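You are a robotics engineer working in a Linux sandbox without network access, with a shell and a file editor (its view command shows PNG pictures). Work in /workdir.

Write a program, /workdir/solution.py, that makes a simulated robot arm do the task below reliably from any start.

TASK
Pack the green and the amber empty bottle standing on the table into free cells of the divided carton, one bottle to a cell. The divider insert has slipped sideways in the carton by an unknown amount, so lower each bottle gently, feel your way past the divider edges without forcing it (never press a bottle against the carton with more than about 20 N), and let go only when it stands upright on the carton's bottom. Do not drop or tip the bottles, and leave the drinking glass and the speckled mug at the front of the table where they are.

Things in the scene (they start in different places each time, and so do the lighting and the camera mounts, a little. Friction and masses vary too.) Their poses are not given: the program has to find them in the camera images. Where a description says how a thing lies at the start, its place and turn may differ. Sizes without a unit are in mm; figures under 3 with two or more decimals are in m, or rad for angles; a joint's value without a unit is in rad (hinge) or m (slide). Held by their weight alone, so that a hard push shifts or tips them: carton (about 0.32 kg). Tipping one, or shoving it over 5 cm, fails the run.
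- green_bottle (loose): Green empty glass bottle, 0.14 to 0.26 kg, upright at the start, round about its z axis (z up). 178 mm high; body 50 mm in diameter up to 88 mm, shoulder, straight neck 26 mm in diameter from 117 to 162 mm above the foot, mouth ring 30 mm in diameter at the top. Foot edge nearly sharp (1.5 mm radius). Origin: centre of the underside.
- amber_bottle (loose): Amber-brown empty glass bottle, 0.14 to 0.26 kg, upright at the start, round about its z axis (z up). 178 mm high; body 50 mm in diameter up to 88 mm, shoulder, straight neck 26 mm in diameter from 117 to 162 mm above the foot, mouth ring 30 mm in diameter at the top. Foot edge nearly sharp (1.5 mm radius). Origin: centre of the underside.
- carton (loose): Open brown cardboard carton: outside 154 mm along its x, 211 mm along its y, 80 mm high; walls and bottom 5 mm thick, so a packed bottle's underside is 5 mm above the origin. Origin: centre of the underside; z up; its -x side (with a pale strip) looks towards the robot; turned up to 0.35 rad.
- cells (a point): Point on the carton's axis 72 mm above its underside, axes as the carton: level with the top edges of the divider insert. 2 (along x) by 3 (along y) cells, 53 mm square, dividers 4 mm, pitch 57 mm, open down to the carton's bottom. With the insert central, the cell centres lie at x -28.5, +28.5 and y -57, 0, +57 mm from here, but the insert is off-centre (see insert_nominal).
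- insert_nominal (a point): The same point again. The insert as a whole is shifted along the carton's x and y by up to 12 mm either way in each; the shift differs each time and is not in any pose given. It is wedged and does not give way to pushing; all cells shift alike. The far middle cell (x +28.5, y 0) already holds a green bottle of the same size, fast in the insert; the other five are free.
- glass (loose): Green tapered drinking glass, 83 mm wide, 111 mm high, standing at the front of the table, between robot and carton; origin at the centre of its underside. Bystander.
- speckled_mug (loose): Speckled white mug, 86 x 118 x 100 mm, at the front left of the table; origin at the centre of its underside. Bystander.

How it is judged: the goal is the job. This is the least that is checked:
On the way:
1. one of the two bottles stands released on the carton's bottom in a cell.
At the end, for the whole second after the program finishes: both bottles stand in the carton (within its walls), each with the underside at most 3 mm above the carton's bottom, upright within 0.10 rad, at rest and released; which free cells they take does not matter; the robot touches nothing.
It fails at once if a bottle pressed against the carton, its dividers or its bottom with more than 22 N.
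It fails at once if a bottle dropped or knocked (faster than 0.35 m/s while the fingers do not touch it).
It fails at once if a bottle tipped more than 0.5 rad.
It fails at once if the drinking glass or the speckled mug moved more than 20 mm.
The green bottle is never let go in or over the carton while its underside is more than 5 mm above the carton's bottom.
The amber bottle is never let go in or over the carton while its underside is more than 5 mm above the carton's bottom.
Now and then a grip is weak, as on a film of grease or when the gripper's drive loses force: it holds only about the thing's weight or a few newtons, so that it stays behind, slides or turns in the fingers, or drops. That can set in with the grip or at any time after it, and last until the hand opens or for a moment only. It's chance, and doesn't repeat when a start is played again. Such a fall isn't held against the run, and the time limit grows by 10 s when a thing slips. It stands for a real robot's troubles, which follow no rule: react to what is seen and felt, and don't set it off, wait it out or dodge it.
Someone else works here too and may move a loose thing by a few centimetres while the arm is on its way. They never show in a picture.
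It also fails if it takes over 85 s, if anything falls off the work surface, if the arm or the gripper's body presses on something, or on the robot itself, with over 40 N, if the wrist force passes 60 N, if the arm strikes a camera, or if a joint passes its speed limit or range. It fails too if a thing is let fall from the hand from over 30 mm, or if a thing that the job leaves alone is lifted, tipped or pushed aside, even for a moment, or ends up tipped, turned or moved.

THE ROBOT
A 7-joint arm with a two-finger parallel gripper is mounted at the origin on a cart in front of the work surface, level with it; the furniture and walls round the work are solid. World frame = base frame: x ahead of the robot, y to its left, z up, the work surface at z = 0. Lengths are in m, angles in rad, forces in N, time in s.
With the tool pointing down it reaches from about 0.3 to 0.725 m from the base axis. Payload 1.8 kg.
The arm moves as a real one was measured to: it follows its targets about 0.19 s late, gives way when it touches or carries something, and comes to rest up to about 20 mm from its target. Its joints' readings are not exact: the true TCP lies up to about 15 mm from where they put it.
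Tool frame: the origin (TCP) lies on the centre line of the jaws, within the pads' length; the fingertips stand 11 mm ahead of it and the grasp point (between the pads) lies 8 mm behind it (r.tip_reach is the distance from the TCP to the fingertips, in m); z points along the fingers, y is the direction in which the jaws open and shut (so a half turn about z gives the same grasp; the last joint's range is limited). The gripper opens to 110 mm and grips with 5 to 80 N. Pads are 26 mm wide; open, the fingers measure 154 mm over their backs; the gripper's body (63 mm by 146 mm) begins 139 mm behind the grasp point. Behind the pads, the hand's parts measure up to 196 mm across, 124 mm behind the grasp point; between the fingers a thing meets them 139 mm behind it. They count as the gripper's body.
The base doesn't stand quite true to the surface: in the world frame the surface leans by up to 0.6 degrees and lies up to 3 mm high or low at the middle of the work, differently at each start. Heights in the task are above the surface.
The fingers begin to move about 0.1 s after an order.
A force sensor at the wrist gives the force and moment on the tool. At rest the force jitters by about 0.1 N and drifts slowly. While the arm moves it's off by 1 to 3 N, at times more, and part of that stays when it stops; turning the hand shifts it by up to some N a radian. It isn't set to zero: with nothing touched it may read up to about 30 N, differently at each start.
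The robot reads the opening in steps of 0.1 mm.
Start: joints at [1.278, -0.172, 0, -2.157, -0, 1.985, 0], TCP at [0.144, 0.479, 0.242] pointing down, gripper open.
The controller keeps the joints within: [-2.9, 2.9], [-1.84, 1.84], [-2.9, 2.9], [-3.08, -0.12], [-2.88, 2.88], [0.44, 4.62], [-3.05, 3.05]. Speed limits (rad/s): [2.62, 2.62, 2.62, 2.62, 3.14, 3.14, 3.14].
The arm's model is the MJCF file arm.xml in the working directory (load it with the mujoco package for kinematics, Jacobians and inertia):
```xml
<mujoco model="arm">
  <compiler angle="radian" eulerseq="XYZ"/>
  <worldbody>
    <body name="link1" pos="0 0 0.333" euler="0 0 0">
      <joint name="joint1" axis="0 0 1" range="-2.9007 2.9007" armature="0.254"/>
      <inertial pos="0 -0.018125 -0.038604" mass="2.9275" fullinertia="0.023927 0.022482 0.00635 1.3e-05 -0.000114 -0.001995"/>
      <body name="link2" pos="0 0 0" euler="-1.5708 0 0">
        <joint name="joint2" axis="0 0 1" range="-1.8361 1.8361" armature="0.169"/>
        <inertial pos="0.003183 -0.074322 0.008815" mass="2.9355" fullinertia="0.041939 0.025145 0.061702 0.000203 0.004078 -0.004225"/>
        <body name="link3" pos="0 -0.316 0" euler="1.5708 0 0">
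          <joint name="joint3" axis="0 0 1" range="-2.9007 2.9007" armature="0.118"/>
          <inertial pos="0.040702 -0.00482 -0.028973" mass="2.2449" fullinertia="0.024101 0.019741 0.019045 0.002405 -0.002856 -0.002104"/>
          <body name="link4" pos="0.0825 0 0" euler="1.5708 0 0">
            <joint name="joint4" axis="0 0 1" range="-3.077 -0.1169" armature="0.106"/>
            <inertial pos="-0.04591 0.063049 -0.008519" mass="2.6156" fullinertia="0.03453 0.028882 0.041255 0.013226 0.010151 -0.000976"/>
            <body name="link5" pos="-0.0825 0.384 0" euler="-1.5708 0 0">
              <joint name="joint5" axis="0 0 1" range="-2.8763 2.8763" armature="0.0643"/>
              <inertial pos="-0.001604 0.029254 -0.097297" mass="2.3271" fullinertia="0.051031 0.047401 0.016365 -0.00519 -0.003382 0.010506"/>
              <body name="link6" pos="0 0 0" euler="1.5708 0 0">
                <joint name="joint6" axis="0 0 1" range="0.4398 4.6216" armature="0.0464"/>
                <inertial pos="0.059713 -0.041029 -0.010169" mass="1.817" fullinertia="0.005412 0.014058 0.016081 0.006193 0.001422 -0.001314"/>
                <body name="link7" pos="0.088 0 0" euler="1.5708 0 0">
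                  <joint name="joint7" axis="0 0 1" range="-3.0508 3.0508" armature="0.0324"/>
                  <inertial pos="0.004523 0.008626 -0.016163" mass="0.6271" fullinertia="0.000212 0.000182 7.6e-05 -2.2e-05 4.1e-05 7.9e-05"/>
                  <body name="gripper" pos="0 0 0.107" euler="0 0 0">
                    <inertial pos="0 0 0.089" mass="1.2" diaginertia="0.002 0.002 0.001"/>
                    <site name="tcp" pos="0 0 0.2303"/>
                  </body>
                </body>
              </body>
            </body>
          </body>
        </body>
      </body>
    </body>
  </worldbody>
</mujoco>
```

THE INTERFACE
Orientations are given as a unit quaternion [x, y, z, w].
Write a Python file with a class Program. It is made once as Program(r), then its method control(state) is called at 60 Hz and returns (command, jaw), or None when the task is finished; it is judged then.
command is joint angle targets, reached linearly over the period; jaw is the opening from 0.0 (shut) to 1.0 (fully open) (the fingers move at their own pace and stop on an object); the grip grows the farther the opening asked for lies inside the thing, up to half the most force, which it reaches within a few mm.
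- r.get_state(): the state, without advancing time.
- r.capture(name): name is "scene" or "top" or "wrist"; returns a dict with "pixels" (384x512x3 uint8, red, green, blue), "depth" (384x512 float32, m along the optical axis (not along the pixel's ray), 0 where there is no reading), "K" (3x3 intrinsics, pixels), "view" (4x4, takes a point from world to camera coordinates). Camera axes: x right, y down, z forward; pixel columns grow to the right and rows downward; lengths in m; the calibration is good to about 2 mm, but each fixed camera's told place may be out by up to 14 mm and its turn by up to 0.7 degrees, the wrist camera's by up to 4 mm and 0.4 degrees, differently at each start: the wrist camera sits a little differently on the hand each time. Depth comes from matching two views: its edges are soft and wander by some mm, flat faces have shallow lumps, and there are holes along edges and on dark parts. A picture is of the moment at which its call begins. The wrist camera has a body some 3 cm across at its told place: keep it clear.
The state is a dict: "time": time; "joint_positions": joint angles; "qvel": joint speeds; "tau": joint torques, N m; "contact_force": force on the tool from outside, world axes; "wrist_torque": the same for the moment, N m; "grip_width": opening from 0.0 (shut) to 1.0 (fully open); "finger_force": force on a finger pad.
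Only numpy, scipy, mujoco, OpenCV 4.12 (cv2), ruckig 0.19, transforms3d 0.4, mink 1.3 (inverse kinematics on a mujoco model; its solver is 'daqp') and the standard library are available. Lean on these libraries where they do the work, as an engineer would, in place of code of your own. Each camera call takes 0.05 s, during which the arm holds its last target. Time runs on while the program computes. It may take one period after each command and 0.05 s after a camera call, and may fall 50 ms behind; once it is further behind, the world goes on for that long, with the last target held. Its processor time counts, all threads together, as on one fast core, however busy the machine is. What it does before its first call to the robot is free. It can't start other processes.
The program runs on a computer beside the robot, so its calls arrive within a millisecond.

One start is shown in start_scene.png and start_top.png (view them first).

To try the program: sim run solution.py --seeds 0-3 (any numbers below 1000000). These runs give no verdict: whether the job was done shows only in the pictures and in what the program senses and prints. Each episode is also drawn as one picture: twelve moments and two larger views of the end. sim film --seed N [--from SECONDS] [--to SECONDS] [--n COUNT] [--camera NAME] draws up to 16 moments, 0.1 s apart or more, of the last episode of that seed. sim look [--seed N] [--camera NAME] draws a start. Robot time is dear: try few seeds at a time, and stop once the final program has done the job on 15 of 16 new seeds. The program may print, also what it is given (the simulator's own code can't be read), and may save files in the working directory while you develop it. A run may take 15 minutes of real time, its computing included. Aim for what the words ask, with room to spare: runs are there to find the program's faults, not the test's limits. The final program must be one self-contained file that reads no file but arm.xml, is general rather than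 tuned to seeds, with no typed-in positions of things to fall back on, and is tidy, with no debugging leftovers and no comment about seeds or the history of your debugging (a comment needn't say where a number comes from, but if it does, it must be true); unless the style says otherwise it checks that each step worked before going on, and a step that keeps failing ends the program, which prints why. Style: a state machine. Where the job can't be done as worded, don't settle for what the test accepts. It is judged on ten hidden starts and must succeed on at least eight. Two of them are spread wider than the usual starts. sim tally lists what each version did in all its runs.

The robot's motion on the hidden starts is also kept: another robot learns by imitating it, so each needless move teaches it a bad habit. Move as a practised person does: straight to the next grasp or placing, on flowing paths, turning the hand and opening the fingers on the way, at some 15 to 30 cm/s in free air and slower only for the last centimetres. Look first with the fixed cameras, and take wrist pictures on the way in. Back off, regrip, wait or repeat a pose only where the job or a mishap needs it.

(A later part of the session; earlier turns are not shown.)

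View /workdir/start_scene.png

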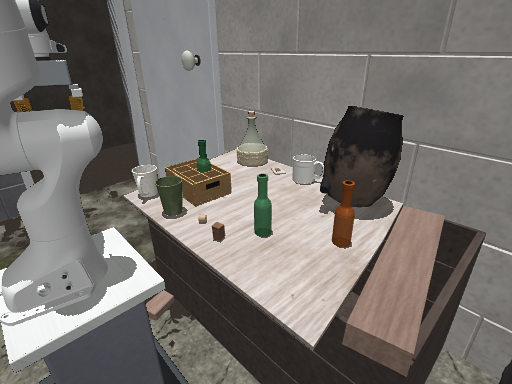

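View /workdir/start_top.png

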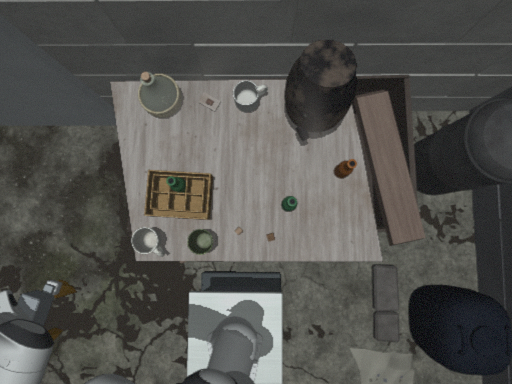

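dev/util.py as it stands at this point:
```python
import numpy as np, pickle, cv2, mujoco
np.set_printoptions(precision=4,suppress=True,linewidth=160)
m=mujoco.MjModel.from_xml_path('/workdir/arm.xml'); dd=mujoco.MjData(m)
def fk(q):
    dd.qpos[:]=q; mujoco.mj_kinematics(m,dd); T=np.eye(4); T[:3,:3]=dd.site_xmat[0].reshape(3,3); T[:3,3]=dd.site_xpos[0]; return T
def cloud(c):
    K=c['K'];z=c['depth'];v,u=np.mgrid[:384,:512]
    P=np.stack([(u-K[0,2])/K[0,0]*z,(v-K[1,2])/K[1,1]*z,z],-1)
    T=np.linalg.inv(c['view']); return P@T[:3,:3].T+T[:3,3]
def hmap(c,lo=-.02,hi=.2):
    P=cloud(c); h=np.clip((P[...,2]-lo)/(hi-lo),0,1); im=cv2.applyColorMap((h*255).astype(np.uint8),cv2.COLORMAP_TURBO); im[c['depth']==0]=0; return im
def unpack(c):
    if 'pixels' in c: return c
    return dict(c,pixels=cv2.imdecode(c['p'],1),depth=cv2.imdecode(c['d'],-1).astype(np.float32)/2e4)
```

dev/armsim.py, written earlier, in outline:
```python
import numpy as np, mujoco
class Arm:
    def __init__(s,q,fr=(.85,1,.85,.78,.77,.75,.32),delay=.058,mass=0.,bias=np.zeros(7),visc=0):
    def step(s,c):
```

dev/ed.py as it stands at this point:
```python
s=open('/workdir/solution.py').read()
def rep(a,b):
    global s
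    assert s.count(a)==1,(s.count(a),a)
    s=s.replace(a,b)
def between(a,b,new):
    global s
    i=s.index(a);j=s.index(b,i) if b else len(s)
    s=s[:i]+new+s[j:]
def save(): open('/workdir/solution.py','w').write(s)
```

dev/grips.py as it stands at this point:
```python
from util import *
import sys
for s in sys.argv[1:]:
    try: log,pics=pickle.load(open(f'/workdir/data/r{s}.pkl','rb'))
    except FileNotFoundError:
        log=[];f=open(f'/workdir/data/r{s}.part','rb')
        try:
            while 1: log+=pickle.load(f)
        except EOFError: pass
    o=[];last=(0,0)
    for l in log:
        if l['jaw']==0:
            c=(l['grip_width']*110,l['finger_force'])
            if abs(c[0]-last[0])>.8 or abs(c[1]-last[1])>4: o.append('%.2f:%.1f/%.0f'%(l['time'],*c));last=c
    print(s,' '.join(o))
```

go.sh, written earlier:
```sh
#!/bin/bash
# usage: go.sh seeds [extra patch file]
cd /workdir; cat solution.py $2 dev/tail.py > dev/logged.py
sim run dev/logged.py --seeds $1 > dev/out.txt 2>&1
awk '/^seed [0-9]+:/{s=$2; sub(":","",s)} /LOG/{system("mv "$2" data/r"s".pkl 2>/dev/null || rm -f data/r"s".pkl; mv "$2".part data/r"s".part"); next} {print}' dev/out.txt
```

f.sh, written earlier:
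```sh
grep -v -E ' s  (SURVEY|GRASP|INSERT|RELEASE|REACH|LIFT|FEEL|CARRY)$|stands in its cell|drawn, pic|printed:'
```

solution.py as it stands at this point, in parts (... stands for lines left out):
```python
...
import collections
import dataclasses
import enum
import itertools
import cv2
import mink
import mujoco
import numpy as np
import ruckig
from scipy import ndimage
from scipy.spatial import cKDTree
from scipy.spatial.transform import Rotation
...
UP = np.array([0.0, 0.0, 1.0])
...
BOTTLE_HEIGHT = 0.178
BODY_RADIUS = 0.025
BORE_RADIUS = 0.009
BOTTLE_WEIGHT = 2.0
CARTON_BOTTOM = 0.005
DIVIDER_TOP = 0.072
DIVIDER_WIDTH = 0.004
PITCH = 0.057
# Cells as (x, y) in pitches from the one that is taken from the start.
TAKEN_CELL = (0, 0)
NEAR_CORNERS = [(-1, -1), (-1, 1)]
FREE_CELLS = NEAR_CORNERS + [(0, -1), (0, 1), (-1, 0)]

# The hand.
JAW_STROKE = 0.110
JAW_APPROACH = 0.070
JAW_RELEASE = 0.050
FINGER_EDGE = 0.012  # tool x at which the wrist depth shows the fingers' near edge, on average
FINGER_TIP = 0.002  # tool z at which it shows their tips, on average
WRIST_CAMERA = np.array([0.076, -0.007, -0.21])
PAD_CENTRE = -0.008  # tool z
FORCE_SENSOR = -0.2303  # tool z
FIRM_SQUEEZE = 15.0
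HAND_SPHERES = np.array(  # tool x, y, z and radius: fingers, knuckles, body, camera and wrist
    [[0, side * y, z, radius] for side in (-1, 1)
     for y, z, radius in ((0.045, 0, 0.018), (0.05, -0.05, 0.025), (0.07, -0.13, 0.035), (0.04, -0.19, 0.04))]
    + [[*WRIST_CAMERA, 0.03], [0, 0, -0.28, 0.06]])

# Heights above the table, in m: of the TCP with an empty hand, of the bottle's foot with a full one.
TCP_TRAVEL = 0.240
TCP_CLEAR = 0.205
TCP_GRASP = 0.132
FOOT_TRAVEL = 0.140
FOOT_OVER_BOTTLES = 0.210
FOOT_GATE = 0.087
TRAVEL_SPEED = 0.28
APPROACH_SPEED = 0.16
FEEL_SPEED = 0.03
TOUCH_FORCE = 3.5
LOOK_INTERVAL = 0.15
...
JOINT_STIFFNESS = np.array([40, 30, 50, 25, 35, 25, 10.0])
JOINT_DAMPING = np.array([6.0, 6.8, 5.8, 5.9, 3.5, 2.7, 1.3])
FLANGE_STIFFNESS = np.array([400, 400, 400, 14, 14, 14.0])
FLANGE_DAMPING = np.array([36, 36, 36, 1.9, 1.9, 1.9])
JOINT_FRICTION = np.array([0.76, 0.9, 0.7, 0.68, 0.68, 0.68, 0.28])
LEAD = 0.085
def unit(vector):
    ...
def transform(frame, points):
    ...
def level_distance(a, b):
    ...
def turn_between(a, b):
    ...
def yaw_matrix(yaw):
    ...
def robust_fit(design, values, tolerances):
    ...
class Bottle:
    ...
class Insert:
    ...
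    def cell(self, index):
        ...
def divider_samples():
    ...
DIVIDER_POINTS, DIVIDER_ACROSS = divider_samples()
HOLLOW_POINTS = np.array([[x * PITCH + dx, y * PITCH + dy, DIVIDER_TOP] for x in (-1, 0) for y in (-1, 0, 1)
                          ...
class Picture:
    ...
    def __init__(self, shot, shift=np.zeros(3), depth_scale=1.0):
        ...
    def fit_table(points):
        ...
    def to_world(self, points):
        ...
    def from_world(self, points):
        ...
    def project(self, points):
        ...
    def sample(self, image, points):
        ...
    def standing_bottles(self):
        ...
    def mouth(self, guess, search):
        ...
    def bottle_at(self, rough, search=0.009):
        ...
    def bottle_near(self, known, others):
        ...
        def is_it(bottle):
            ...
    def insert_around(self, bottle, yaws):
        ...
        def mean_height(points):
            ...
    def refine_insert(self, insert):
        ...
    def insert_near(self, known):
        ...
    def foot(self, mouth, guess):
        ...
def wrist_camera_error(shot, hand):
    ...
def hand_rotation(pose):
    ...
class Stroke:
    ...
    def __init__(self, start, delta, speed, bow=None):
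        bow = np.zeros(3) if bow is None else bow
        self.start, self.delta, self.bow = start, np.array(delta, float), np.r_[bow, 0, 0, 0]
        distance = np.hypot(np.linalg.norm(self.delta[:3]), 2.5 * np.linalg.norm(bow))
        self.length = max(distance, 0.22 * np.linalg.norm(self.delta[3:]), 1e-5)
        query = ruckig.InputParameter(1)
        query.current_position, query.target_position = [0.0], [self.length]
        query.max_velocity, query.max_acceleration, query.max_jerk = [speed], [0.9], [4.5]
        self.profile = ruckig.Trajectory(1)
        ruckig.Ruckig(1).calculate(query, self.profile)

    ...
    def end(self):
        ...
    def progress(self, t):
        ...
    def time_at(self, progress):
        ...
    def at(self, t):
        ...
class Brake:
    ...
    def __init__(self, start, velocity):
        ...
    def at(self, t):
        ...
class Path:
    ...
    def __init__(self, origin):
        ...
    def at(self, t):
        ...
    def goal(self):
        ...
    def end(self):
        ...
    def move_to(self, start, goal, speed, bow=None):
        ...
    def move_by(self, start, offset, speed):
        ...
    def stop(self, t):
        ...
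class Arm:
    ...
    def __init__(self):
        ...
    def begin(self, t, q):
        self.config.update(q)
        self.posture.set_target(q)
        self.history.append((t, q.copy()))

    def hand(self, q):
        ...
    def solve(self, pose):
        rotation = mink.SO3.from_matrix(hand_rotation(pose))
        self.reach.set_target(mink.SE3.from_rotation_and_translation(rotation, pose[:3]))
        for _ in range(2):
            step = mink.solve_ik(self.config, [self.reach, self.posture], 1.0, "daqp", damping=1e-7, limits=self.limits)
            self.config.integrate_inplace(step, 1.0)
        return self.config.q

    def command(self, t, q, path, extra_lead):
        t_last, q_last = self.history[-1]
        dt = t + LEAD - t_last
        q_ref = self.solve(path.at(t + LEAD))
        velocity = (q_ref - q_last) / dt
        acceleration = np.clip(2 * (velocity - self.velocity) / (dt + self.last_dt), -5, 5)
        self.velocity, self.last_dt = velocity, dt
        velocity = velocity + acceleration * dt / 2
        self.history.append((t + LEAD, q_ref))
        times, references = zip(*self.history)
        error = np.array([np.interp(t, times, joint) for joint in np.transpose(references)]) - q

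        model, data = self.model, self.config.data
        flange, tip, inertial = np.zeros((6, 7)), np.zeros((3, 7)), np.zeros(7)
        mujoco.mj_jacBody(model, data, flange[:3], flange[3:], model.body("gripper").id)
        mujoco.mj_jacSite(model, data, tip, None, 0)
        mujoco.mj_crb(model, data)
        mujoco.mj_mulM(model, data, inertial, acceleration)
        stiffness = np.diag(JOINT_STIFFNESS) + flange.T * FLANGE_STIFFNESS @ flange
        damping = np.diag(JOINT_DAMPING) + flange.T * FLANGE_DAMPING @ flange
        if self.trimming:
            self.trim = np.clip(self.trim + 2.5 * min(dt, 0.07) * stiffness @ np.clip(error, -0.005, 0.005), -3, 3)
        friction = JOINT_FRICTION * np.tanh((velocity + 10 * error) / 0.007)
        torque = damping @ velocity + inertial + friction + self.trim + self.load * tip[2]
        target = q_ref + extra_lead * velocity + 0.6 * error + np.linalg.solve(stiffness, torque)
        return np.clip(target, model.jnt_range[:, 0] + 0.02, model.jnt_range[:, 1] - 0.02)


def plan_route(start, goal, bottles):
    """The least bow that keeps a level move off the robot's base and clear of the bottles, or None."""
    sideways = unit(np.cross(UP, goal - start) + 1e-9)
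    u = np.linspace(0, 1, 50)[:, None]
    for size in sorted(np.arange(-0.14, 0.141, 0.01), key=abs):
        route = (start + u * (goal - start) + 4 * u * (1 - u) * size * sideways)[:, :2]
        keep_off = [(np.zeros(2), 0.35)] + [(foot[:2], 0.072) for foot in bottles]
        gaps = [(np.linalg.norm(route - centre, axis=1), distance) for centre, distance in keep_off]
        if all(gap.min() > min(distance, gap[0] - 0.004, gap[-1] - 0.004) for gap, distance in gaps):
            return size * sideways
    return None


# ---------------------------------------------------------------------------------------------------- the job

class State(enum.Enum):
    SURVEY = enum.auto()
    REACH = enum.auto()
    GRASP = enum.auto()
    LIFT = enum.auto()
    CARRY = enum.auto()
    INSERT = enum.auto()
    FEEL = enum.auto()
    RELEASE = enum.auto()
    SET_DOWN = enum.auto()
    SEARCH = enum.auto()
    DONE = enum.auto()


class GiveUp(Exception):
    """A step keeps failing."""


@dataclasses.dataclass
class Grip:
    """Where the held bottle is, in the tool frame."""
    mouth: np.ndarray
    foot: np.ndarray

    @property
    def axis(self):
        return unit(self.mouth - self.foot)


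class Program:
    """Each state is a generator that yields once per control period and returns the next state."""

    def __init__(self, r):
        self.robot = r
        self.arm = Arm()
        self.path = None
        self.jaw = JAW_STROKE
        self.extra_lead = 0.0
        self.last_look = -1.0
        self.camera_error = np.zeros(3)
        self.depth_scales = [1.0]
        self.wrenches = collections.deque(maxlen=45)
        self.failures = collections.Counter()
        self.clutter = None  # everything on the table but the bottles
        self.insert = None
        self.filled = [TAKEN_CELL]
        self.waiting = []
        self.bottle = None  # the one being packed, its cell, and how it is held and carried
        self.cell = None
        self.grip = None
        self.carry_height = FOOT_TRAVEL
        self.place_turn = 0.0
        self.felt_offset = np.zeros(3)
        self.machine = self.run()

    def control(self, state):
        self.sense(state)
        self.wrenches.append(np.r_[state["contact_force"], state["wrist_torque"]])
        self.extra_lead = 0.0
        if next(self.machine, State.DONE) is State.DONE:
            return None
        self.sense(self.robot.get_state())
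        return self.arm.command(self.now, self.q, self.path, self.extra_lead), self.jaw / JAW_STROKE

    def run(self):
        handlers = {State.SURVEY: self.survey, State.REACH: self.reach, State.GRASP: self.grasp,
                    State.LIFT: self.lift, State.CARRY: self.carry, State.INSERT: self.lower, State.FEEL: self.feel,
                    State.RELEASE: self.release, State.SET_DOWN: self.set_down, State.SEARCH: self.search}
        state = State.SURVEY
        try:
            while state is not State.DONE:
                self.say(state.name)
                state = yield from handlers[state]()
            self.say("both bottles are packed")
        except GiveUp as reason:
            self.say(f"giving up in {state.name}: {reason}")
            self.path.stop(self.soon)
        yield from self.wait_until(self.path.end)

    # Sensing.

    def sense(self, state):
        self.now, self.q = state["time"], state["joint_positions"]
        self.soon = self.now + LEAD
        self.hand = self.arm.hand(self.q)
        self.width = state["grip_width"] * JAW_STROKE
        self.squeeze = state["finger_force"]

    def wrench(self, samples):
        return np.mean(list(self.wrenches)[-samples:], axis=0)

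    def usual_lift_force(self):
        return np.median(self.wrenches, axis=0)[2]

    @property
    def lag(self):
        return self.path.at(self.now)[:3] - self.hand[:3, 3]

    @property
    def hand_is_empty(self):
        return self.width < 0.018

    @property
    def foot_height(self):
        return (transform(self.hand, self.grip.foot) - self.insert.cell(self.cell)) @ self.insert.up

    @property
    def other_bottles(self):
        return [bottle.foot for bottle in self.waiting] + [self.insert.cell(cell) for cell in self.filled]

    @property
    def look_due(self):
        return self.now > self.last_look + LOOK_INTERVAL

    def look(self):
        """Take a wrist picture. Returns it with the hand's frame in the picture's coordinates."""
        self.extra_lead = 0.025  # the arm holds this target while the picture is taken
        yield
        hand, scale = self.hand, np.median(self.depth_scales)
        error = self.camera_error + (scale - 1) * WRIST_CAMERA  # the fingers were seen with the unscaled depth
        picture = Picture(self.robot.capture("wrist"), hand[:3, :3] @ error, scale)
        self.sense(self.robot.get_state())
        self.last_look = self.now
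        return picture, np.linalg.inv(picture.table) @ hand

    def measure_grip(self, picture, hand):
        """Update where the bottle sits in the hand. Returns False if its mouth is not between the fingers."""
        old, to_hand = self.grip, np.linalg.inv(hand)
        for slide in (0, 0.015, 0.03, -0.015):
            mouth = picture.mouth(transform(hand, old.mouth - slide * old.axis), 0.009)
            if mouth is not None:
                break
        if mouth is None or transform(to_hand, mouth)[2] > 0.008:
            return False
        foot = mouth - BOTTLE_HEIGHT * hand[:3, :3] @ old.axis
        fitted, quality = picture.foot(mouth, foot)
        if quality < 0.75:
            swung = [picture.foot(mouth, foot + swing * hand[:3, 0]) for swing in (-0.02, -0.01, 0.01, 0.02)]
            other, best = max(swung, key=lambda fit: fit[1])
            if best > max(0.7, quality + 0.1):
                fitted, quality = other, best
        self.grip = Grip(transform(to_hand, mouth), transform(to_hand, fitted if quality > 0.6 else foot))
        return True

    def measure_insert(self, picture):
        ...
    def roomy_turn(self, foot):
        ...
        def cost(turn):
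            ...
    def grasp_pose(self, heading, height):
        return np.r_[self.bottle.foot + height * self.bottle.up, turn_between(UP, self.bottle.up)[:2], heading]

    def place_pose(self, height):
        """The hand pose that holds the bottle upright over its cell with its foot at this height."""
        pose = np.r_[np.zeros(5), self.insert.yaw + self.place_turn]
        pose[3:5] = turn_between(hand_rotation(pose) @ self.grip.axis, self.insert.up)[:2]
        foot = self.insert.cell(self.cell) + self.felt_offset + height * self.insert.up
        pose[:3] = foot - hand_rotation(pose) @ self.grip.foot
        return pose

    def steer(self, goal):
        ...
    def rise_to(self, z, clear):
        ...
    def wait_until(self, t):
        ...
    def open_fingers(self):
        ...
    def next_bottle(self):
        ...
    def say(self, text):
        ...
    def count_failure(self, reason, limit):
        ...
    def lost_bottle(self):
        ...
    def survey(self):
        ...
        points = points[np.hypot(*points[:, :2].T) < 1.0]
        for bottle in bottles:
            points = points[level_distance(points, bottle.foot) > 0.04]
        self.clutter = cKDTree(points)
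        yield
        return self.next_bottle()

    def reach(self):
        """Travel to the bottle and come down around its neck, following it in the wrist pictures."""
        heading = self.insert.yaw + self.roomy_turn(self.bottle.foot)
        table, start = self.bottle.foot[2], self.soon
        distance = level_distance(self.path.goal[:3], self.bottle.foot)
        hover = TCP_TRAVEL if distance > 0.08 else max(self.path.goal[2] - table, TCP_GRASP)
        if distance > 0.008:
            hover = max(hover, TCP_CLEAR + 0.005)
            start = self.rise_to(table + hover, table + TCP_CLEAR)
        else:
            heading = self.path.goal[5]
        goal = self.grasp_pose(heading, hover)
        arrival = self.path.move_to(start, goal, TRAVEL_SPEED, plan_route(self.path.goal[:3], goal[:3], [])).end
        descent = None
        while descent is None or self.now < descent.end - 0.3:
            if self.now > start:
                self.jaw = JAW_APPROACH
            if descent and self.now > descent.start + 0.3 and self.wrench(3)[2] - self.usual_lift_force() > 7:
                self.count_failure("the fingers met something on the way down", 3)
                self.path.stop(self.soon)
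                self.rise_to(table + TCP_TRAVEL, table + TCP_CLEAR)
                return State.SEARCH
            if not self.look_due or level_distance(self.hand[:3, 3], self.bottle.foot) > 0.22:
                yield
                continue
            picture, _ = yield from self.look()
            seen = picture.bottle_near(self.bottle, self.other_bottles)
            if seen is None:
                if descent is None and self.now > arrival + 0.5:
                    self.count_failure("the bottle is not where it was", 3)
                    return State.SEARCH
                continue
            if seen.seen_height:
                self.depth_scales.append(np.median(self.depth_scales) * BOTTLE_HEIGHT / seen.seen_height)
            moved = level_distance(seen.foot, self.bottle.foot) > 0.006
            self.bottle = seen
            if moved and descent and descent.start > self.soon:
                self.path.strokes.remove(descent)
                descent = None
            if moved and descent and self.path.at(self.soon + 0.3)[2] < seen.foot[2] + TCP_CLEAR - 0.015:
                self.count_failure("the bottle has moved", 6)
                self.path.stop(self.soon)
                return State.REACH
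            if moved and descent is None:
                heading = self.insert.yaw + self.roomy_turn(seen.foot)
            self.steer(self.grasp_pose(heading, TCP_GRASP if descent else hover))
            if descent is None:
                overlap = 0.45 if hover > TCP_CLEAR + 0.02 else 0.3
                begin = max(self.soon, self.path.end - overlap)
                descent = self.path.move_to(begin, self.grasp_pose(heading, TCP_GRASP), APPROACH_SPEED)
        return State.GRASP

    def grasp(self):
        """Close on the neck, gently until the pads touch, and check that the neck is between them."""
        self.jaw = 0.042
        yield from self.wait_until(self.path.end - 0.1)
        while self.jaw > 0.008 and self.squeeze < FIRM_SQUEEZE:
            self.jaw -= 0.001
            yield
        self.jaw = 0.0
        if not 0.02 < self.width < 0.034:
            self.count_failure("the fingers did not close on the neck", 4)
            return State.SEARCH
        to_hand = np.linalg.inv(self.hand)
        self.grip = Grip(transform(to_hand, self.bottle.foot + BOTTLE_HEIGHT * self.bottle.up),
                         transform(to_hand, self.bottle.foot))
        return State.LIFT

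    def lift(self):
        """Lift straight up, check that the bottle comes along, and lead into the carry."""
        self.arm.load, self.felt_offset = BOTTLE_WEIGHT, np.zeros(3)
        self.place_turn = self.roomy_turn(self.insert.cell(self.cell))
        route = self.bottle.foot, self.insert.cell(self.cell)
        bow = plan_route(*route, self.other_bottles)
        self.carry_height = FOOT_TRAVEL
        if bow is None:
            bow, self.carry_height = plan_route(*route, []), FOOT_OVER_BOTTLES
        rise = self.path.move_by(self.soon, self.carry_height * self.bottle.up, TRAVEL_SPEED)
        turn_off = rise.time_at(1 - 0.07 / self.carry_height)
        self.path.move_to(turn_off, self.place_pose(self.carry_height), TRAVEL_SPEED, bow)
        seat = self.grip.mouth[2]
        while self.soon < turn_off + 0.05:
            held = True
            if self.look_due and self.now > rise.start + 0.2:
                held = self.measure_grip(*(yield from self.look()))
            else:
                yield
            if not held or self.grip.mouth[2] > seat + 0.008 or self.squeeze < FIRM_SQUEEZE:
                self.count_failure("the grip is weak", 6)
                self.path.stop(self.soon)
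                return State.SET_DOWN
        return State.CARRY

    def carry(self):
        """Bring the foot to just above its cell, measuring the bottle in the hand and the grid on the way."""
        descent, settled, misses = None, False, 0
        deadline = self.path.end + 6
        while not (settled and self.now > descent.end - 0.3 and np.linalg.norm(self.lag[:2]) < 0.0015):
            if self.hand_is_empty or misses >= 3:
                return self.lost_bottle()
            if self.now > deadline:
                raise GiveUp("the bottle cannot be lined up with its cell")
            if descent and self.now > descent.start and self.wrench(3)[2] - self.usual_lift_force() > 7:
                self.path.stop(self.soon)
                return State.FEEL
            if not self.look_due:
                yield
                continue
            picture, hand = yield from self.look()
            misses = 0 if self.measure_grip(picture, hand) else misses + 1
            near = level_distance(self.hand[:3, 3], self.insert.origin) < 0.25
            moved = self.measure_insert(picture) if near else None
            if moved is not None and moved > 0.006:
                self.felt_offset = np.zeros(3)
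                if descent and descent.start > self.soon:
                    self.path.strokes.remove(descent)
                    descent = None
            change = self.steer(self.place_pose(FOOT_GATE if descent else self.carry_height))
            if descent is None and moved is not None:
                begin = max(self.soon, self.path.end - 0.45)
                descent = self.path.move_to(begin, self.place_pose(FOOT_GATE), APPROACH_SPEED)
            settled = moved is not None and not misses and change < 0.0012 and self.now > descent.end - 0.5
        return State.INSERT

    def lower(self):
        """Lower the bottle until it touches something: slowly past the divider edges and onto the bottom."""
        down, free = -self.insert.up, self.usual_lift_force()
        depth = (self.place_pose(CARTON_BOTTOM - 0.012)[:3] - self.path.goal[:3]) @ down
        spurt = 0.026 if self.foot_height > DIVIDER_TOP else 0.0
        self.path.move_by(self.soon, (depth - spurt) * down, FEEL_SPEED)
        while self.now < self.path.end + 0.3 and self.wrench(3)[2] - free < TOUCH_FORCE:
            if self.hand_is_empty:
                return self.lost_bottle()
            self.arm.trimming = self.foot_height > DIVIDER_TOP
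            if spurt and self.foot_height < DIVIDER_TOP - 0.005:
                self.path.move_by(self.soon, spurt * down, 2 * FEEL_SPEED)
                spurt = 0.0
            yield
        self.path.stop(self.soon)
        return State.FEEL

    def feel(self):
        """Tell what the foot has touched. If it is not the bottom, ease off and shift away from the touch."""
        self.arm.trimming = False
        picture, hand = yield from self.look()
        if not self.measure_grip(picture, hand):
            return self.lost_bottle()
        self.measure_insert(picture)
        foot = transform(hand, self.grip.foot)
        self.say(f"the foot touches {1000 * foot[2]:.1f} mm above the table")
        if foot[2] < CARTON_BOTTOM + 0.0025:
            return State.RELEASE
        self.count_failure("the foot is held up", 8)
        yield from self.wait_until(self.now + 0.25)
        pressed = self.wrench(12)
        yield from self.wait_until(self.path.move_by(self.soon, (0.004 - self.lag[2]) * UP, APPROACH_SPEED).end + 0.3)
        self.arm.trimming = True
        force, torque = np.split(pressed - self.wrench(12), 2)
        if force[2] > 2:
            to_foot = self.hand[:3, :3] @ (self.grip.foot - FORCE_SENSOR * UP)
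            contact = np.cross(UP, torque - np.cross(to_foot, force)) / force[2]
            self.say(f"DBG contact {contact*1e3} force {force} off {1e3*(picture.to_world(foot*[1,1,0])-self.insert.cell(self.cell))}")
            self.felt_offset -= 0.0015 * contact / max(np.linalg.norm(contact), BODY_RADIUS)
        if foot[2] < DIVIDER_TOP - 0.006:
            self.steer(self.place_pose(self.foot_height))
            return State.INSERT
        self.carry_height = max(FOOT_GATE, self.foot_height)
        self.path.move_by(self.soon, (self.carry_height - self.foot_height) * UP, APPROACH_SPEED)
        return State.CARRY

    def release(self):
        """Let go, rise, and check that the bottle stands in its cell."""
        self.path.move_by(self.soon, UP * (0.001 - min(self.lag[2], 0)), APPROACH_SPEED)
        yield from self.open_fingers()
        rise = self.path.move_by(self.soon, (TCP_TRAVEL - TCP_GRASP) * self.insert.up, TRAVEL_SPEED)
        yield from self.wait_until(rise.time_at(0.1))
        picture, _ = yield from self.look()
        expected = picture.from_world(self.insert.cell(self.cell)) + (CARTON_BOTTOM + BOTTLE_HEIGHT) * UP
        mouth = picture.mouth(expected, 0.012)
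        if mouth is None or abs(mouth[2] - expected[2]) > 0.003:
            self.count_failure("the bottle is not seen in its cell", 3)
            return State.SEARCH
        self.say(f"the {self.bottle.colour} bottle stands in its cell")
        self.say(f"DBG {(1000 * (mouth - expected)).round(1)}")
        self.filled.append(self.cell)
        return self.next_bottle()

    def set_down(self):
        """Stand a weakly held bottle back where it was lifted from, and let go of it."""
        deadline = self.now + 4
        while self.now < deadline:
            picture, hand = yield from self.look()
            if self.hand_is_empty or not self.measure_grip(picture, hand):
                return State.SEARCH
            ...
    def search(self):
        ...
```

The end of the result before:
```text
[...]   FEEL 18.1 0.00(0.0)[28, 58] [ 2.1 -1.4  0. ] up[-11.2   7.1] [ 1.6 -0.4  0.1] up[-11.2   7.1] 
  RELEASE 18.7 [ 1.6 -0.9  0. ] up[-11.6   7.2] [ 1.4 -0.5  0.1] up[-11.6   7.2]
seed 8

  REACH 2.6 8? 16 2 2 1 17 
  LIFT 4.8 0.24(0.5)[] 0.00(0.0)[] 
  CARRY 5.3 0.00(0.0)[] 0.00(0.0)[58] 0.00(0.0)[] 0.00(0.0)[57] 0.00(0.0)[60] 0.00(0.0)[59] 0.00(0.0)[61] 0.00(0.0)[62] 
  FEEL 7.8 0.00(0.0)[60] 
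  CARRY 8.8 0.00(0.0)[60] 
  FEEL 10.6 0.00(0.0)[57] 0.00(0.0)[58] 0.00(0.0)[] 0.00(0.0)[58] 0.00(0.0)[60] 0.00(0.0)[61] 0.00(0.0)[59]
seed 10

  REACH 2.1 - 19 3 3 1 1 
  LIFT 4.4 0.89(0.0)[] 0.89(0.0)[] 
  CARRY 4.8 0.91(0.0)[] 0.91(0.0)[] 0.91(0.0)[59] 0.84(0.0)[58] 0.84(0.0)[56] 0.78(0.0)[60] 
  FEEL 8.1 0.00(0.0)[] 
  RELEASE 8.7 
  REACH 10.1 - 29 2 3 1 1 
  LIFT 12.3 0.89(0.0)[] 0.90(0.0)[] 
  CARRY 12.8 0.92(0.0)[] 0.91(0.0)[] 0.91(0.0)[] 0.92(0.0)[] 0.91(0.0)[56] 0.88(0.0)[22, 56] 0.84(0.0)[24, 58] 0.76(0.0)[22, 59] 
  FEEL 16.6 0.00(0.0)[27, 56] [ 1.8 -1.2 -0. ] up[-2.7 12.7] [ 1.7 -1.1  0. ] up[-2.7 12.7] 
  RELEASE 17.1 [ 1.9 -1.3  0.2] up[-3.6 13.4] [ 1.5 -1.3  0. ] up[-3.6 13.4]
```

```bash
cd /workdir/dev; cat > t4.py <<'E'
from util import *
import sys,time;sys.path.insert(0,'/workdir');import solution as S
np.set_printoptions(precision=1)
sc={0:.999,1:.998,2:.994,3:.989,4:.994,5:.994,6:.998}
for s in sys.argv[1:]:
    log,pics=pickle.load(open(f'/workdir/data/r{s}.pkl','rb'));print('seed',s)
    W=[p for p in pics[1:] if p['name']=='wrist']
    for i,p in enumerate(W):
        nxt=W[min(i+1,len(W)-1)]['phase']
        if not(p['phase'] in('FEEL','RELEASE') or p['phase']=='CARRY' and nxt!='CARRY'):continue
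        H=fk(p['state']['joint_positions']);P=S.Picture(unpack(p['shot']),H[:3,:3]@p['err'],p.get('scale',sc.get(int(s),1)));h=np.linalg.inv(P.table)@H
        I=P.insert_near(S.Insert(**p['insert']))
        if not I: continue
        R=S.yaw_matrix(I.yaw);e=P.from_world(I.origin)+[0,0,.183];mo=P.mouth(e,.012);c=min(S.NEAR_CORNERS,key=lambda c:S.level_distance(I.cell(c),H[:3,3]))
        o='  %-8s packed %s celltop %s up %s'%(p['phase'],None if mo is None else (mo-e)@R*1e3,(I.cell(c)+.072*I.up)*1e3,I.up[:2]*1e3)
        if p['grip']:
            g=p['grip'];cc=P.from_world(I.cell(c));o+=' foot %s mouth %s'%((S.transform(h,g['foot'])-cc)@R*1e3,(S.transform(h,g['mouth'])-cc)@R*1e3)
        print(o)
E
python3 t4.py 0 1 3 4 6 7 10
```

```text
seed 0
  CARRY    packed [-0.2 -0.1 -0. ] celltop [533.1 190.6  79.5] up [-16.5   3.2] foot [-0.5 -0.  97.1] mouth [ -0.2   0.2 275.1]
  RELEASE  packed [-0.4 -0.2  0.1] celltop [532.2 192.1  79.1] up [-15.7   2.3] foot [ 2.4 -0.6 28.4] mouth [  2.2  -0.4 206.4]
  CARRY    packed [-0.2  0.1 -0.1] celltop [492.4  82.2  78.6] up [-12.7   3.9] foot [ 0.3 -0.7 86.3] mouth [  0.1  -0.6 264.3]
  RELEASE  packed [-0.1  0.1 -0. ] celltop [491.7  83.7  78.3] up [-13.    3.2] foot [ 1.2 -1.2 28.5] mouth [  1.3  -1.  206.5]
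seed 1
  CARRY    packed [-0.2 -0.2 -0.2] celltop [470.2 208.4  75.8] up [-5.4 12.1] foot [-1.1 -3.9 84.1] mouth [ -0.8  -2.1 262.1]
  RELEASE  packed [ 0.1 -0.1  0.1] celltop [469.1 209.7  75.4] up [-5.6 11.2] foot [ 0.9 -1.9 28.7] mouth [  1.1  -1.8 206.7]
  CARRY    packed [-0.3  0.   0.3] celltop [503.7  96.3  75.7] up [-2.4 15.9] foot [  1.3   0.7 107.9] mouth [  1.    0.8 285.9]
  RELEASE  packed [-0.2 -0.  -0. ] celltop [502.8  98.9  75.2] up [-2.3 14.4] foot [ 0.1 -3.3 28.9] mouth [  0.2  -2.9 206.9]
seed 3
  CARRY    packed [-0.  -0.3  0.2] celltop [593.   47.1  75.9] up [-19.6  13.3] foot [-0.8 -3.5 81.4] mouth [ -0.6  -3.3 259.4]
  RELEASE  packed [-0.1 -0.5 -0.2] celltop [592.9  48.9  75.6] up [-19.5  12.4] foot [ 0.2 -3.2 25.7] mouth [  0.5  -3.2 203.7]
  CARRY    packed [-0.1 -0.  -0. ] celltop [597.1 -68.8  75.7] up [-15.7  15.7] foot [ 1.7  0.6 83.6] mouth [  1.2   0.9 261.6]
  RELEASE  packed [0.1 0.  0. ] celltop [596.9 -67.2  75.4] up [-15.7  15. ] foot [ 0.5 -1.  26.3] mouth [  0.7  -1.  204.3]
seed 4
  CARRY    packed [-0.3 -0.3  0. ] celltop [573.4 252.5  79.1] up [-10.5  15.7] foot [  1.5  -0.8 122.4] mouth [  1.   -1.5 300.4]
  RELEASE  packed [-0.5 -0.3 -0.1] celltop [572.2 254.9  78.7] up [-10.   13.9] foot [ 2.5 -2.4 26.8] mouth [  2.4  -2.  204.8]
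  CARRY    packed [-0.1  0.   0.2] celltop [538.  142.1  79.3] up [-7.  16.2] foot [ -2.6  -4.9 120.9] mouth [ -2.1  -4.4 298.9]
  RELEASE  packed [-0.3  0.2  0.1] celltop [537.3 144.5  78.9] up [-7.  14.4] foot [ 1.7 -2.4 26.9] mouth [  1.7  -1.8 204.9]
seed 6
  CARRY    packed [ 0.2 -0.1  0.5] celltop [581.9 227.4  78. ] up [-8.9 12.4] foot [  0.5   1.5 110. ] mouth [  0.4   1.2 288. ]
  RELEASE  packed [-0.1 -0.3  0.1] celltop [581.  229.7  77.8] up [-8. 11.] foot [ 2.2 -2.2 27.4] mouth [  2.3  -1.8 205.4]
  CARRY    packed [-0.2  0.1  0.1] celltop [569.5 113.1  77.9] up [-4.9 13.3] foot [-1.  -3.1 86.3] mouth [ -0.6  -2.8 264.3]
  RELEASE  packed [-0.   0.1  0. ] celltop [568.9 114.4  77.5] up [-4.6 12.4] foot [ 1.2 -1.1 28.2] mouth [  1.3  -1.  206.2]
seed 7
  CARRY    packed [-0.2 -0.   0.1] celltop [523.7 168.3  79.6] up [-15.7   6.9] foot [-1.4 -1.9 86.8] mouth [ -0.9  -1.6 264.8]
  FEEL     packed [-0.1 -0.1  0.2] celltop [522.5 170.7  78.9] up [-14.8   5.5] foot [ 2.3 -0.8  5. ] mouth [  1.8  -0.9 183. ]
  RELEASE  packed [-0.1 -0.1  0.1] celltop [523.  170.5  79.3] up [-15.5   5.5]
  CARRY    packed [-0.1  0.1  0.2] celltop [499.4  54.4  78.5] up [-11.8   8.8] foot [ -0.7  -4.  100.6] mouth [ -0.1  -3.6 278.6]
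  FEEL     packed [ 0.   0.3 -0. ] celltop [498.5  57.3  77.8] up [-11.2   7.1] foot [ 2.9 -1.3  5.2] mouth [  2.1  -1.4 183.2]
  RELEASE  packed [-0.1  0.2  0.1] celltop [499.   57.   78.1] up [-11.6   7.2]
seed 10
  CARRY    packed [-0.2 -0.2 -0. ] celltop [638.1  79.9  77.3] up [-7.6 13.7] foot [ -0.9  -0.3 109.4] mouth [ -0.4  -0.2 287.4]
  CARRY    packed [-0.1 -0.   0.1] celltop [607.6 -31.9  76.9] up [-3.  14.7] foot [  0.   -1.3 109. ] mouth [  0.4  -1.3 287. ]
  FEEL     packed [-0.1  0.2 -0.2] celltop [607.  -29.1  76.3] up [-2.7 12.7] foot [ 2.4 -1.2  5.1] mouth [  1.8  -1.2 183.1]
  RELEASE  packed [-0.1  0.1 -0. ] celltop [607.2 -29.2  76.5] up [-3.6 13.4]
```

```bash
cd /workdir/dev; cat > tune2.py <<'E'
import numpy as np, sys, os, types
os.chdir('/workdir')
from armsim import Arm as Sim
import armsim
from multiprocessing import Pool
armsim.DQ[:]=[6.,7.5,5.8,6.3,3.5,2.4,1.3];armsim.KX[3:]=14
np.set_printoptions(precision=2,suppress=True,linewidth=160)
src=open('/workdir/solution.py').read()
def build(fb,kd,ki,acc,jerk,xl):
    s=src.replace('0.6 * error',f'{fb} * error + {kd} * (np.array([np.interp(t, *z) for z in self.vh()]) - self.qv)').replace('self.trim + 2.5 *',f'self.trim + {ki} *').replace('[0.9], [4.5]',f'[{acc}], [{jerk}]')
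    s=s.replace('        times, references =','        self.vs=getattr(self,"vs",[])[-12:]+[(t+LEAD,velocity)];self.vh=lambda:[([a for a,b in self.vs],[b[j] for a,b in self.vs]) for j in range(7)]\n        times, references =')
    M=types.ModuleType('m');sys.modules['m']=M;exec(s,M.__dict__);return M
def trial(M,seed,xl):
    rg=np.random.default_rng(seed)
    q0=np.array([1.278,-.172,0,-2.157,0,1.985,0]);sim=Sim(q0,fr=np.array([.93,.95,.8,.72,.77,.75,.32])*rg.uniform(.85,1.15,7),delay=rg.uniform(.06,.075),mass=rg.uniform(0,.15),bias=rg.normal(0,.15,7)*[1,2,1,2,.5,.5,.1]+[-.2,-.5,0,.7,0,0,0])
    a=M.Arm();a.begin(0,q0);H=a.hand(q0);p=H[:3,3];path=M.Path(np.r_[p,0,0,np.arctan2(H[1,0],H[0,0])]);S=M.Stroke
    s=S(.1,np.r_[np.array([.5,-.2,.24])-p,0,0,-1.5],.28);d=S(s.end-.45,[0,0,-.108,0,0,0],.16)
    l=S(d.end+.6,[0,0,.14,0,0,0],.28);tr=S(l.time_at(.5),[.02,.35,0,0,0,0],.28,np.array([-.05,0,0]));d2=S(tr.end-.45,[0,0,-.053,0,0,0],.16);d3=S(d2.end,[0,0,-.08,0,0,0],.03)
    path.strokes=[s,d,l,tr,d2,d3];t=0;E=[];k=0
    while t<path.end:
        k+=1;cap=k%11==0 and t>1.5;a.qv=sim.d.qvel+rg.normal(0,1e-3,7)
        cmd=a.command(t,sim.d.qpos+rg.normal(0,3e-5,7),path,xl*cap)
        for i in range(4 if cap else 1):
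            sim.step(cmd);t+=1/60;H=a.hand(sim.d.qpos);p=H[:3,3];ref=path.at(t);E.append(np.r_[t,(p+H[:3,2]*.13-ref[:3]-M.hand_rotation(ref)[:,2]*.13)*1e3,(p-ref[:3])*1e3])
    E=np.array(E)
    w=lambda a,b,c:np.linalg.norm(E[(E[:,0]>a)&(E[:,0]<b)][:,c],axis=1).max()
    return w(1,d2.end,[4,5,6]),w(d.end-.2,d.end+.5,[4,5]),w(d2.end-.3,d2.end,[1,2]),w(d3.start,d3.start+.4,[1,2]),w(d3.start+.4,d3.end,[1,2]),w(d3.start,d3.end,[3]),path.end
def job(P):
    M=build(*P);r=np.array([trial(M,s,P[5]) for s in range(6)]);return '%s %s %s'%(P,r.mean(0),r.max(0))
if __name__=='__main__':
    Ps=[(.6,0,2.5,.9,4.5,.025),(.3,0,2.5,.9,4.5,.025),(.6,.03,2.5,.9,4.5,.025),(.6,.06,2.5,.9,4.5,.025),(.3,.03,2.5,.9,4.5,.025),(.6,.03,1.5,.9,4.5,.025),(.6,.03,2.5,.7,3,.025),(.6,0,2.5,.7,3,.025),(.6,.03,2.5,.9,4.5,.02),(.6,.03,2.5,.9,4.5,.03),(1,.06,2.5,.9,4.5,.025),(.6,.1,2.5,.9,4.5,.025)]
    for o in Pool(4).map(job,Ps):print(o)
E
OMP_NUM_THREADS=1 python3 tune2.py
```

```text
(0.6, 0, 2.5, 0.9, 4.5, 0.025) [ 3.54  0.82  1.87  0.89  0.51  1.54 10.  ] [ 3.91  0.96  2.38  1.35  0.82  1.84 10.  ]
(0.3, 0, 2.5, 0.9, 4.5, 0.025) [ 3.72  0.76  1.98  0.63  0.41  1.34 10.  ] [ 4.27  0.86  2.82  1.03  0.59  1.6  10.  ]
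(0.6, 0.03, 2.5, 0.9, 4.5, 0.025) [ 3.07  0.7   1.91  0.7   0.27  1.21 10.  ] [ 3.68  0.83  2.52  1.    0.36  1.49 10.  ]
(0.6, 0.06, 2.5, 0.9, 4.5, 0.025) [ 2.76  0.68  1.9   0.61  0.23  0.96 10.  ] [ 3.71  0.85  2.56  0.81  0.35  1.18 10.  ]
(0.3, 0.03, 2.5, 0.9, 4.5, 0.025) [ 3.13  0.66  1.95  0.52  0.23  1.11 10.  ] [ 3.99  0.81  2.8   0.77  0.32  1.39 10.  ]
(0.6, 0.03, 1.5, 0.9, 4.5, 0.025) [ 2.83  0.7   1.9   0.78  0.37  1.12 10.  ] [ 3.81  0.91  2.42  1.01  0.54  1.4  10.  ]
(0.6, 0.03, 2.5, 0.7, 3, 0.025) [ 2.11  0.52  1.01  0.52  0.33  0.74 10.54] [ 2.84  0.67  1.34  0.67  0.44  1.06 10.54]
(0.6, 0, 2.5, 0.7, 3, 0.025) [ 2.44  0.58  1.1   0.5   0.35  0.82 10.54] [ 3.15  0.82  1.49  0.77  0.47  1.13 10.54]
(0.6, 0.03, 2.5, 0.9, 4.5, 0.02) [ 2.86  0.71  1.74  0.65  0.28  1.07 10.  ] [ 3.73  0.89  2.39  0.88  0.36  1.28 10.  ]
(0.6, 0.03, 2.5, 0.9, 4.5, 0.03) [ 3.27  0.67  2.05  0.73  0.28  1.34 10.  ] [ 3.63  0.79  2.67  1.03  0.45  1.64 10.  ]
(1, 0.06, 2.5, 0.9, 4.5, 0.025) [ 2.77  0.76  1.85  0.88  0.32  1.21 10.  ] [ 3.62  0.9   2.47  1.32  0.42  1.63 10.  ]
(0.6, 0.1, 2.5, 0.9, 4.5, 0.025) [ 2.64  0.59  1.98  0.47  0.29  0.76 10.  ] [ 3.76  0.79  2.79  0.68  0.49  0.86 10.  ]
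```

```bash
cd /workdir; cat > dev/edit3.py <<'E'
from ed import *
rep('[speed], [0.9], [4.5]','[speed], [0.7], [3.0]')
rep('self.history.append((t, q.copy()))','self.history.append((t, np.r_[q, np.zeros(7)]))')
rep('''    def command(self, t, q, path, extra_lead):
        t_last, q_last = self.history[-1]''','''    def command(self, t, q, qvel, path, extra_lead):
        t_last, last = self.history[-1]''')
rep('(q_ref - q_last) / dt','(q_ref - last[:7]) / dt')
rep('self.history.append((t + LEAD, q_ref))','self.history.append((t + LEAD, np.r_[q_ref, velocity]))')
rep('''        error = np.array([np.interp(t, times, joint) for joint in np.transpose(references)]) - q
''','''        due = np.array([np.interp(t, times, column) for column in np.transpose(references)])
        error, speed_error = due[:7] - q, due[7:] - qvel
''')
rep('0.6 * error +','0.5 * error + 0.07 * speed_error +')
rep('self.arm.command(self.now, self.q, ','self.arm.command(self.now, self.q, self.qvel, ')
rep('self.now, self.q = state["time"], state["joint_positions"]','self.now, self.q, self.qvel = state["time"], state["joint_positions"], state["qvel"]')
rep('self.extra_lead = 0.025','self.extra_lead = 0.02')
rep('JAW_APPROACH = 0.070','JAW_APPROACH = 0.090')
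rep('((0.045, 0, 0.018), (0.05, -0.05, 0.025),','((0.053, 0, 0.016), (0.058, -0.05, 0.022),')
rep('''        foot = self.insert.cell(self.cell) + self.felt_offset + height * self.insert.up
''','''        foot = self.entry + (height - DIVIDER_TOP) * UP
''')
rep('''    @property
    def foot_height(self):
        return (transform(self.hand, self.grip.foot) - self.insert.cell(self.cell)) @ self.insert.up
''','''    @property
    def entry(self):
        """Where the foot is to pass the divider tops."""
        return self.insert.cell(self.cell) + DIVIDER_TOP * self.insert.up + self.felt_offset

    @property
    def foot(self):
        return transform(self.hand, self.grip.foot)

    @property
    def foot_height(self):
        return self.foot[2] - self.insert.cell(self.cell)[2]
''')
rep('''        return np.r_[self.bottle.foot + height * self.bottle.up, turn_between(UP, self.bottle.up)[:2], heading]''',
'''        position = self.bottle.foot + TCP_GRASP * self.bottle.up + (height - TCP_GRASP) * UP
        return np.r_[position, turn_between(UP, self.bottle.up)[:2], heading]''')
rep('self.carry_height * self.bottle.up','self.carry_height * UP')
rep('(TCP_TRAVEL - TCP_GRASP) * self.insert.up','(TCP_TRAVEL - TCP_GRASP) * UP')
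rep('''        self.felt_offset = np.zeros(3)
        self.machine''','''        self.felt_offset = np.zeros(3)
        self.free_force = 0.0
        self.machine''')
rep('''    def measure_grip(self''','''    def follow_bottle(self):
        """Take a picture and update where the standing bottle is. Returns how it has moved, or None if unseen."""
        picture, _ = yield from self.look()
        seen = picture.bottle_near(self.bottle, self.other_bottles)
        if seen is None:
            return None
        if seen.seen_height:
            self.depth_scales.append(np.median(self.depth_scales) * BOTTLE_HEIGHT / seen.seen_height)
        moved, self.bottle = level_distance(seen.foot, self.bottle.foot), seen
        return moved

    def measure_grip(self''')
rep('Returns how it has moved','Returns how far it moved')
rep('''    @property
    def look_due''','''    @property
    def jaws_fit_around_neck(self):
        """Whether the open jaws can get around the neck from where they are bound, without rising over the mouth."""
        offset = hand_rotation(self.path.goal).T @ (self.bottle.foot + TCP_GRASP * self.bottle.up - self.path.goal[:3])
        return abs(offset[0]) < 0.06 and abs(offset[1]) < JAW_APPROACH / 2 - 0.02

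    @property
    def look_due''')
between('    def reach(self):','    def lift(self):','''    def reach(self):
        """Travel to the bottle and come down around its neck, following it in the wrist pictures."""
        table, start = self.bottle.foot[2], self.soon
        if self.jaws_fit_around_neck:
            heading, hover = self.path.goal[5], max(self.path.goal[2] - table, TCP_GRASP)
        else:
            heading, hover = self.insert.yaw + self.roomy_turn(self.bottle.foot), TCP_TRAVEL
            start = self.rise_to(table + hover, table + TCP_CLEAR)
        goal = self.grasp_pose(heading, hover)
        arrival = self.path.move_to(start, goal, TRAVEL_SPEED, plan_route(self.path.goal[:3], goal[:3], [])).end
        descent, steady, misses = None, False, 0
        while not (steady and self.now > descent.end - 0.5 and level_distance(self.hand[:3, 3], goal[:3]) < 0.004):
            if self.now > start:
                self.jaw = JAW_APPROACH
            bumped = descent and self.now > descent.start + 0.3 and self.wrench(3)[2] - self.usual_lift_force() > 6
            if bumped or misses >= 3 or self.now > arrival + 6:
                self.count_failure("the bottle is not where it was", 4)
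                self.path.stop(self.soon)
                self.rise_to(table + TCP_TRAVEL, table + TCP_CLEAR)
                return State.SEARCH
            if not self.look_due or level_distance(self.hand[:3, 3], self.bottle.foot) > 0.2:
                yield
                continue
            moved = yield from self.follow_bottle()
            steady = moved is not None and moved < 0.003
            misses = misses + (self.now > arrival - 0.2) if moved is None else 0
            if moved is None:
                continue
            if moved > 0.006 and descent and descent.start > self.soon:
                self.path.strokes.remove(descent)
                descent = None
            if descent and not self.jaws_fit_around_neck:
                self.count_failure("the bottle has moved", 6)
                self.path.stop(self.soon)
                return State.REACH
            if moved > 0.006 and descent is None and hover == TCP_TRAVEL:
                heading = self.insert.yaw + self.roomy_turn(self.bottle.foot)
            goal = self.grasp_pose(heading, TCP_GRASP)
            self.steer(goal if descent else self.grasp_pose(heading, hover))
            if descent is None:
                descent = self.path.move_to(max(self.soon, self.path.end - 0.5), goal, APPROACH_SPEED)
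        return State.GRASP

    def grasp(self):
        """Close on the neck, gently until the pads touch, and check that the neck is between them."""
        self.jaw = 0.044
        while not self.look_due:
            yield
        moved = yield from self.follow_bottle()
        if moved is not None and moved > 0.004:
            self.count_failure("the bottle has moved", 6)
            return State.REACH
        yield from self.wait_until(self.path.end - 0.2)
        while self.jaw > 0.008 and self.squeeze < FIRM_SQUEEZE:
            self.jaw -= 0.001
            yield
        self.jaw = 0.0
        if not 0.02 < self.width < 0.034:
            self.count_failure("the fingers did not close on the neck", 4)
            return State.SEARCH
        to_hand = np.linalg.inv(self.hand)
        self.grip = Grip(transform(to_hand, self.bottle.foot + BOTTLE_HEIGHT * self.bottle.up),
                         transform(to_hand, self.bottle.foot))
        return State.LIFT

''')
rep('''            if not held or self.grip.mouth[2] > seat + 0.008 or self.squeeze < FIRM_SQUEEZE:''','''            seated = held and self.grip.mouth[2] < seat + 0.008 and abs(self.grip.mouth[0]) < 0.009
            if not seated or self.squeeze < FIRM_SQUEEZE:''')
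rep('and np.linalg.norm(self.lag[:2]) < 0.0015):','and level_distance(self.foot, self.entry) < 0.002):')
rep('''            if descent and self.now > descent.start and self.wrench(3)[2] - self.usual_lift_force() > 7:''','''            self.free_force = self.usual_lift_force()
            if descent and self.now > descent.start and self.wrench(3)[2] - self.free_force > 2 * TOUCH_FORCE:''')
rep('change < 0.0012 and self.now > descent.end - 0.5','change < 0.002 and self.now > descent.end - 0.55')
between('    def lower(self):','    def release(self):','''    def lower(self):
        """Lower the bottle until it touches something: slowly past the divider edges and onto the bottom."""
        depth = self.path.goal[2] - self.place_pose(CARTON_BOTTOM - 0.012)[2]
        spurt = 0.024 if self.foot_height > DIVIDER_TOP - 0.01 else 0.0
        self.path.move_by(self.soon, (spurt - depth) * UP, FEEL_SPEED)
        while self.now < self.path.end + 0.3 and self.wrench(3)[2] - self.free_force < TOUCH_FORCE:
            if self.hand_is_empty:
                return self.lost_bottle()
            height = self.foot_height
            self.arm.trimming = height > DIVIDER_TOP
            if height < DIVIDER_TOP - 0.005:
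                self.felt_offset = np.zeros(3)
                if spurt:
                    self.path.move_by(self.soon, -spurt * UP, 2 * FEEL_SPEED)
                    spurt = 0.0
            touch_is_near = abs(height - DIVIDER_TOP) < 0.007 or height < CARTON_BOTTOM + 0.015
            if touch_is_near or not self.look_due:
                yield
                continue
            picture, hand = yield from self.look()
            if self.measure_grip(picture, hand) and self.measure_insert(picture) is not None:
                goal = self.place_pose(height)
                goal[2] = self.path.goal[2]
                if level_distance(goal, self.path.goal) > 0.004:
                    break
                self.steer(goal)
        self.path.stop(self.soon)
        return State.FEEL

    def feel(self):
        """Tell what the foot has touched. If it is not the bottom, ease off and shift away from the touch."""
        self.arm.trimming = False
        picture, hand = yield from self.look()
        if not self.measure_grip(picture, hand):
            return self.lost_bottle()
        self.measure_insert(picture)
        height = transform(hand, self.grip.foot)[2]
        self.say(f"DBG the foot touches {1000 * height:.1f} mm above the table")
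        if height < CARTON_BOTTOM + 0.002:
            return State.RELEASE
        self.count_failure("the foot is held up above the bottom", 10)
        yield from self.wait_until(self.now + 0.25)
        pressed = self.wrench(12)
        if pressed[2] - self.free_force > TOUCH_FORCE / 2:
            self.arm.trimming = True
            ease = self.path.move_by(self.soon, (0.004 - self.lag[2]) * UP, APPROACH_SPEED)
            yield from self.wait_until(ease.end + 0.2)
            free = self.wrench(12)
            self.free_force = free[2]
            force, torque = np.split(pressed - free, 2)
            to_foot = self.hand[:3, :3] @ (self.grip.foot - FORCE_SENSOR * UP)
            contact = np.cross(UP, torque - np.cross(to_foot, force)) / max(force[2], TOUCH_FORCE)
            self.say(f"DBG contact {contact*1e3} force {force} off {1e3*(self.foot-self.entry+self.felt_offset)}")
            self.felt_offset -= 0.0015 * contact / max(np.linalg.norm(contact), BODY_RADIUS)
        if self.foot_height < DIVIDER_TOP - 0.002 or level_distance(self.foot, self.entry) < 0.003:
            self.steer(self.place_pose(self.foot_height))
            yield from self.wait_until(self.path.end - 0.15)
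            return State.INSERT
        self.arm.trimming = True
        self.carry_height = max(FOOT_GATE, self.foot_height)
        rise = self.path.move_by(self.soon, (self.carry_height - self.foot_height) * UP, APPROACH_SPEED)
        yield from self.wait_until(rise.time_at(0.6))
        return State.CARRY

''')
save()
E
cd dev; python3 edit3.py; ./go.sh 8-13 | ./f.sh;  python3 grips.py 8 9 10 11 12 13
```

```text
seed 8: ran (22.08 s, 0.83 s of it while the program computed)
  peaks (forces smoothed over 0.04 s; joint_speed as a share of its limit): {'wrist_N': 5.53, 'joint_speed': 0.3}; upsets: ['green_bottle was moved 16 mm at 3.5 s']
      9.38 s  DBG the foot touches 5.0 mm above the table
      9.98 s  DBG [0.7 0.6 0. ]
     18.63 s  DBG the foot touches 5.0 mm above the table
     19.23 s  DBG [1.2 1.1 0.3]
     19.23 s  both bottles are packed
seed 9: ran (23.73 s, 0.48 s of it while the program computed)
  peaks (forces smoothed over 0.04 s; joint_speed as a share of its limit): {'wrist_N': 4.22, 'joint_speed': 0.32}; upsets: ['green_bottle was moved 22 mm at 3.9 s']
      4.12 s  the bottle has moved
     10.47 s  DBG the foot touches 5.1 mm above the table
     11.07 s  DBG [1.1 0.7 0.1]
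     20.63 s  DBG the foot touches 4.7 mm above the table
     21.23 s  DBG [0.2 1.4 0.1]
     21.23 s  both bottles are packed
seed 10: ran (20.45 s, 0.4 s of it while the program computed)
  peaks (forces smoothed over 0.04 s; joint_speed as a share of its limit): {'wrist_N': 4.23, 'joint_speed': 0.32}
      8.43 s  DBG the foot touches 5.1 mm above the table
      9.03 s  DBG [ 1.3  1.4 -0. ]
     17.43 s  DBG the foot touches 4.9 mm above the table
     18.03 s  DBG [2.2 0.2 0.1]
     18.03 s  both bottles are packed
seed 11: ran (21.71 s, 0.47 s of it while the program computed)
  peaks (forces smoothed over 0.04 s; joint_speed as a share of its limit): {'wrist_N': 4.66, 'joint_speed': 0.35}
      9.56 s  DBG the foot touches 5.3 mm above the table
     10.16 s  DBG [-0.1  0.2  0.3]
     18.69 s  DBG the foot touches 5.2 mm above the table
     19.29 s  DBG [0.9 0.7 0.2]
     19.29 s  both bottles are packed
seed 12: ran (22.47 s, 0.4 s of it while the program computed)
  peaks (forces smoothed over 0.04 s; joint_speed as a share of its limit): {'wrist_N': 4.89, 'joint_speed': 0.29}
     10.03 s  DBG the foot touches 5.3 mm above the table
     10.63 s  DBG [0.7 1.  0.4]
     19.45 s  DBG the foot touches 5.1 mm above the table
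     20.05 s  DBG [1.  1.  0.3]
     20.05 s  both bottles are packed
seed 13: ran (21.69 s, 0.41 s of it while the program computed)
  peaks (forces smoothed over 0.04 s; joint_speed as a share of its limit): {'wrist_N': 4.17, 'joint_speed': 0.3}; upsets: ['green_bottle was moved 32 mm at 3.1 s']
      3.30 s  the bottle has moved
     10.28 s  DBG the foot touches 5.0 mm above the table
     10.88 s  DBG [ 1.9 -1.1  0.3]
     18.67 s  DBG the foot touches 4.9 mm above the table
     19.27 s  DBG [2.  0.7 0.3]
     19.27 s  both bottles are packed
6 run
8 4.77:26.4/16 4.78:25.7/39 13.50:26.4/18 13.52:25.7/40
9 5.25:26.4/17 5.27:25.6/38 15.13:26.4/17 15.15:25.7/39 15.32:23.1/41
10 3.92:26.4/18 3.93:25.7/39 12.45:26.4/18 12.47:25.7/39
11 4.58:26.4/16 4.59:25.7/39 13.64:26.4/17 13.66:25.7/39
12 4.40:26.4/18 4.42:25.7/39 14.17:26.4/17 14.18:25.7/39
13 5.07:26.4/17 5.08:25.7/39 13.95:26.4/17 13.97:25.7/39
```

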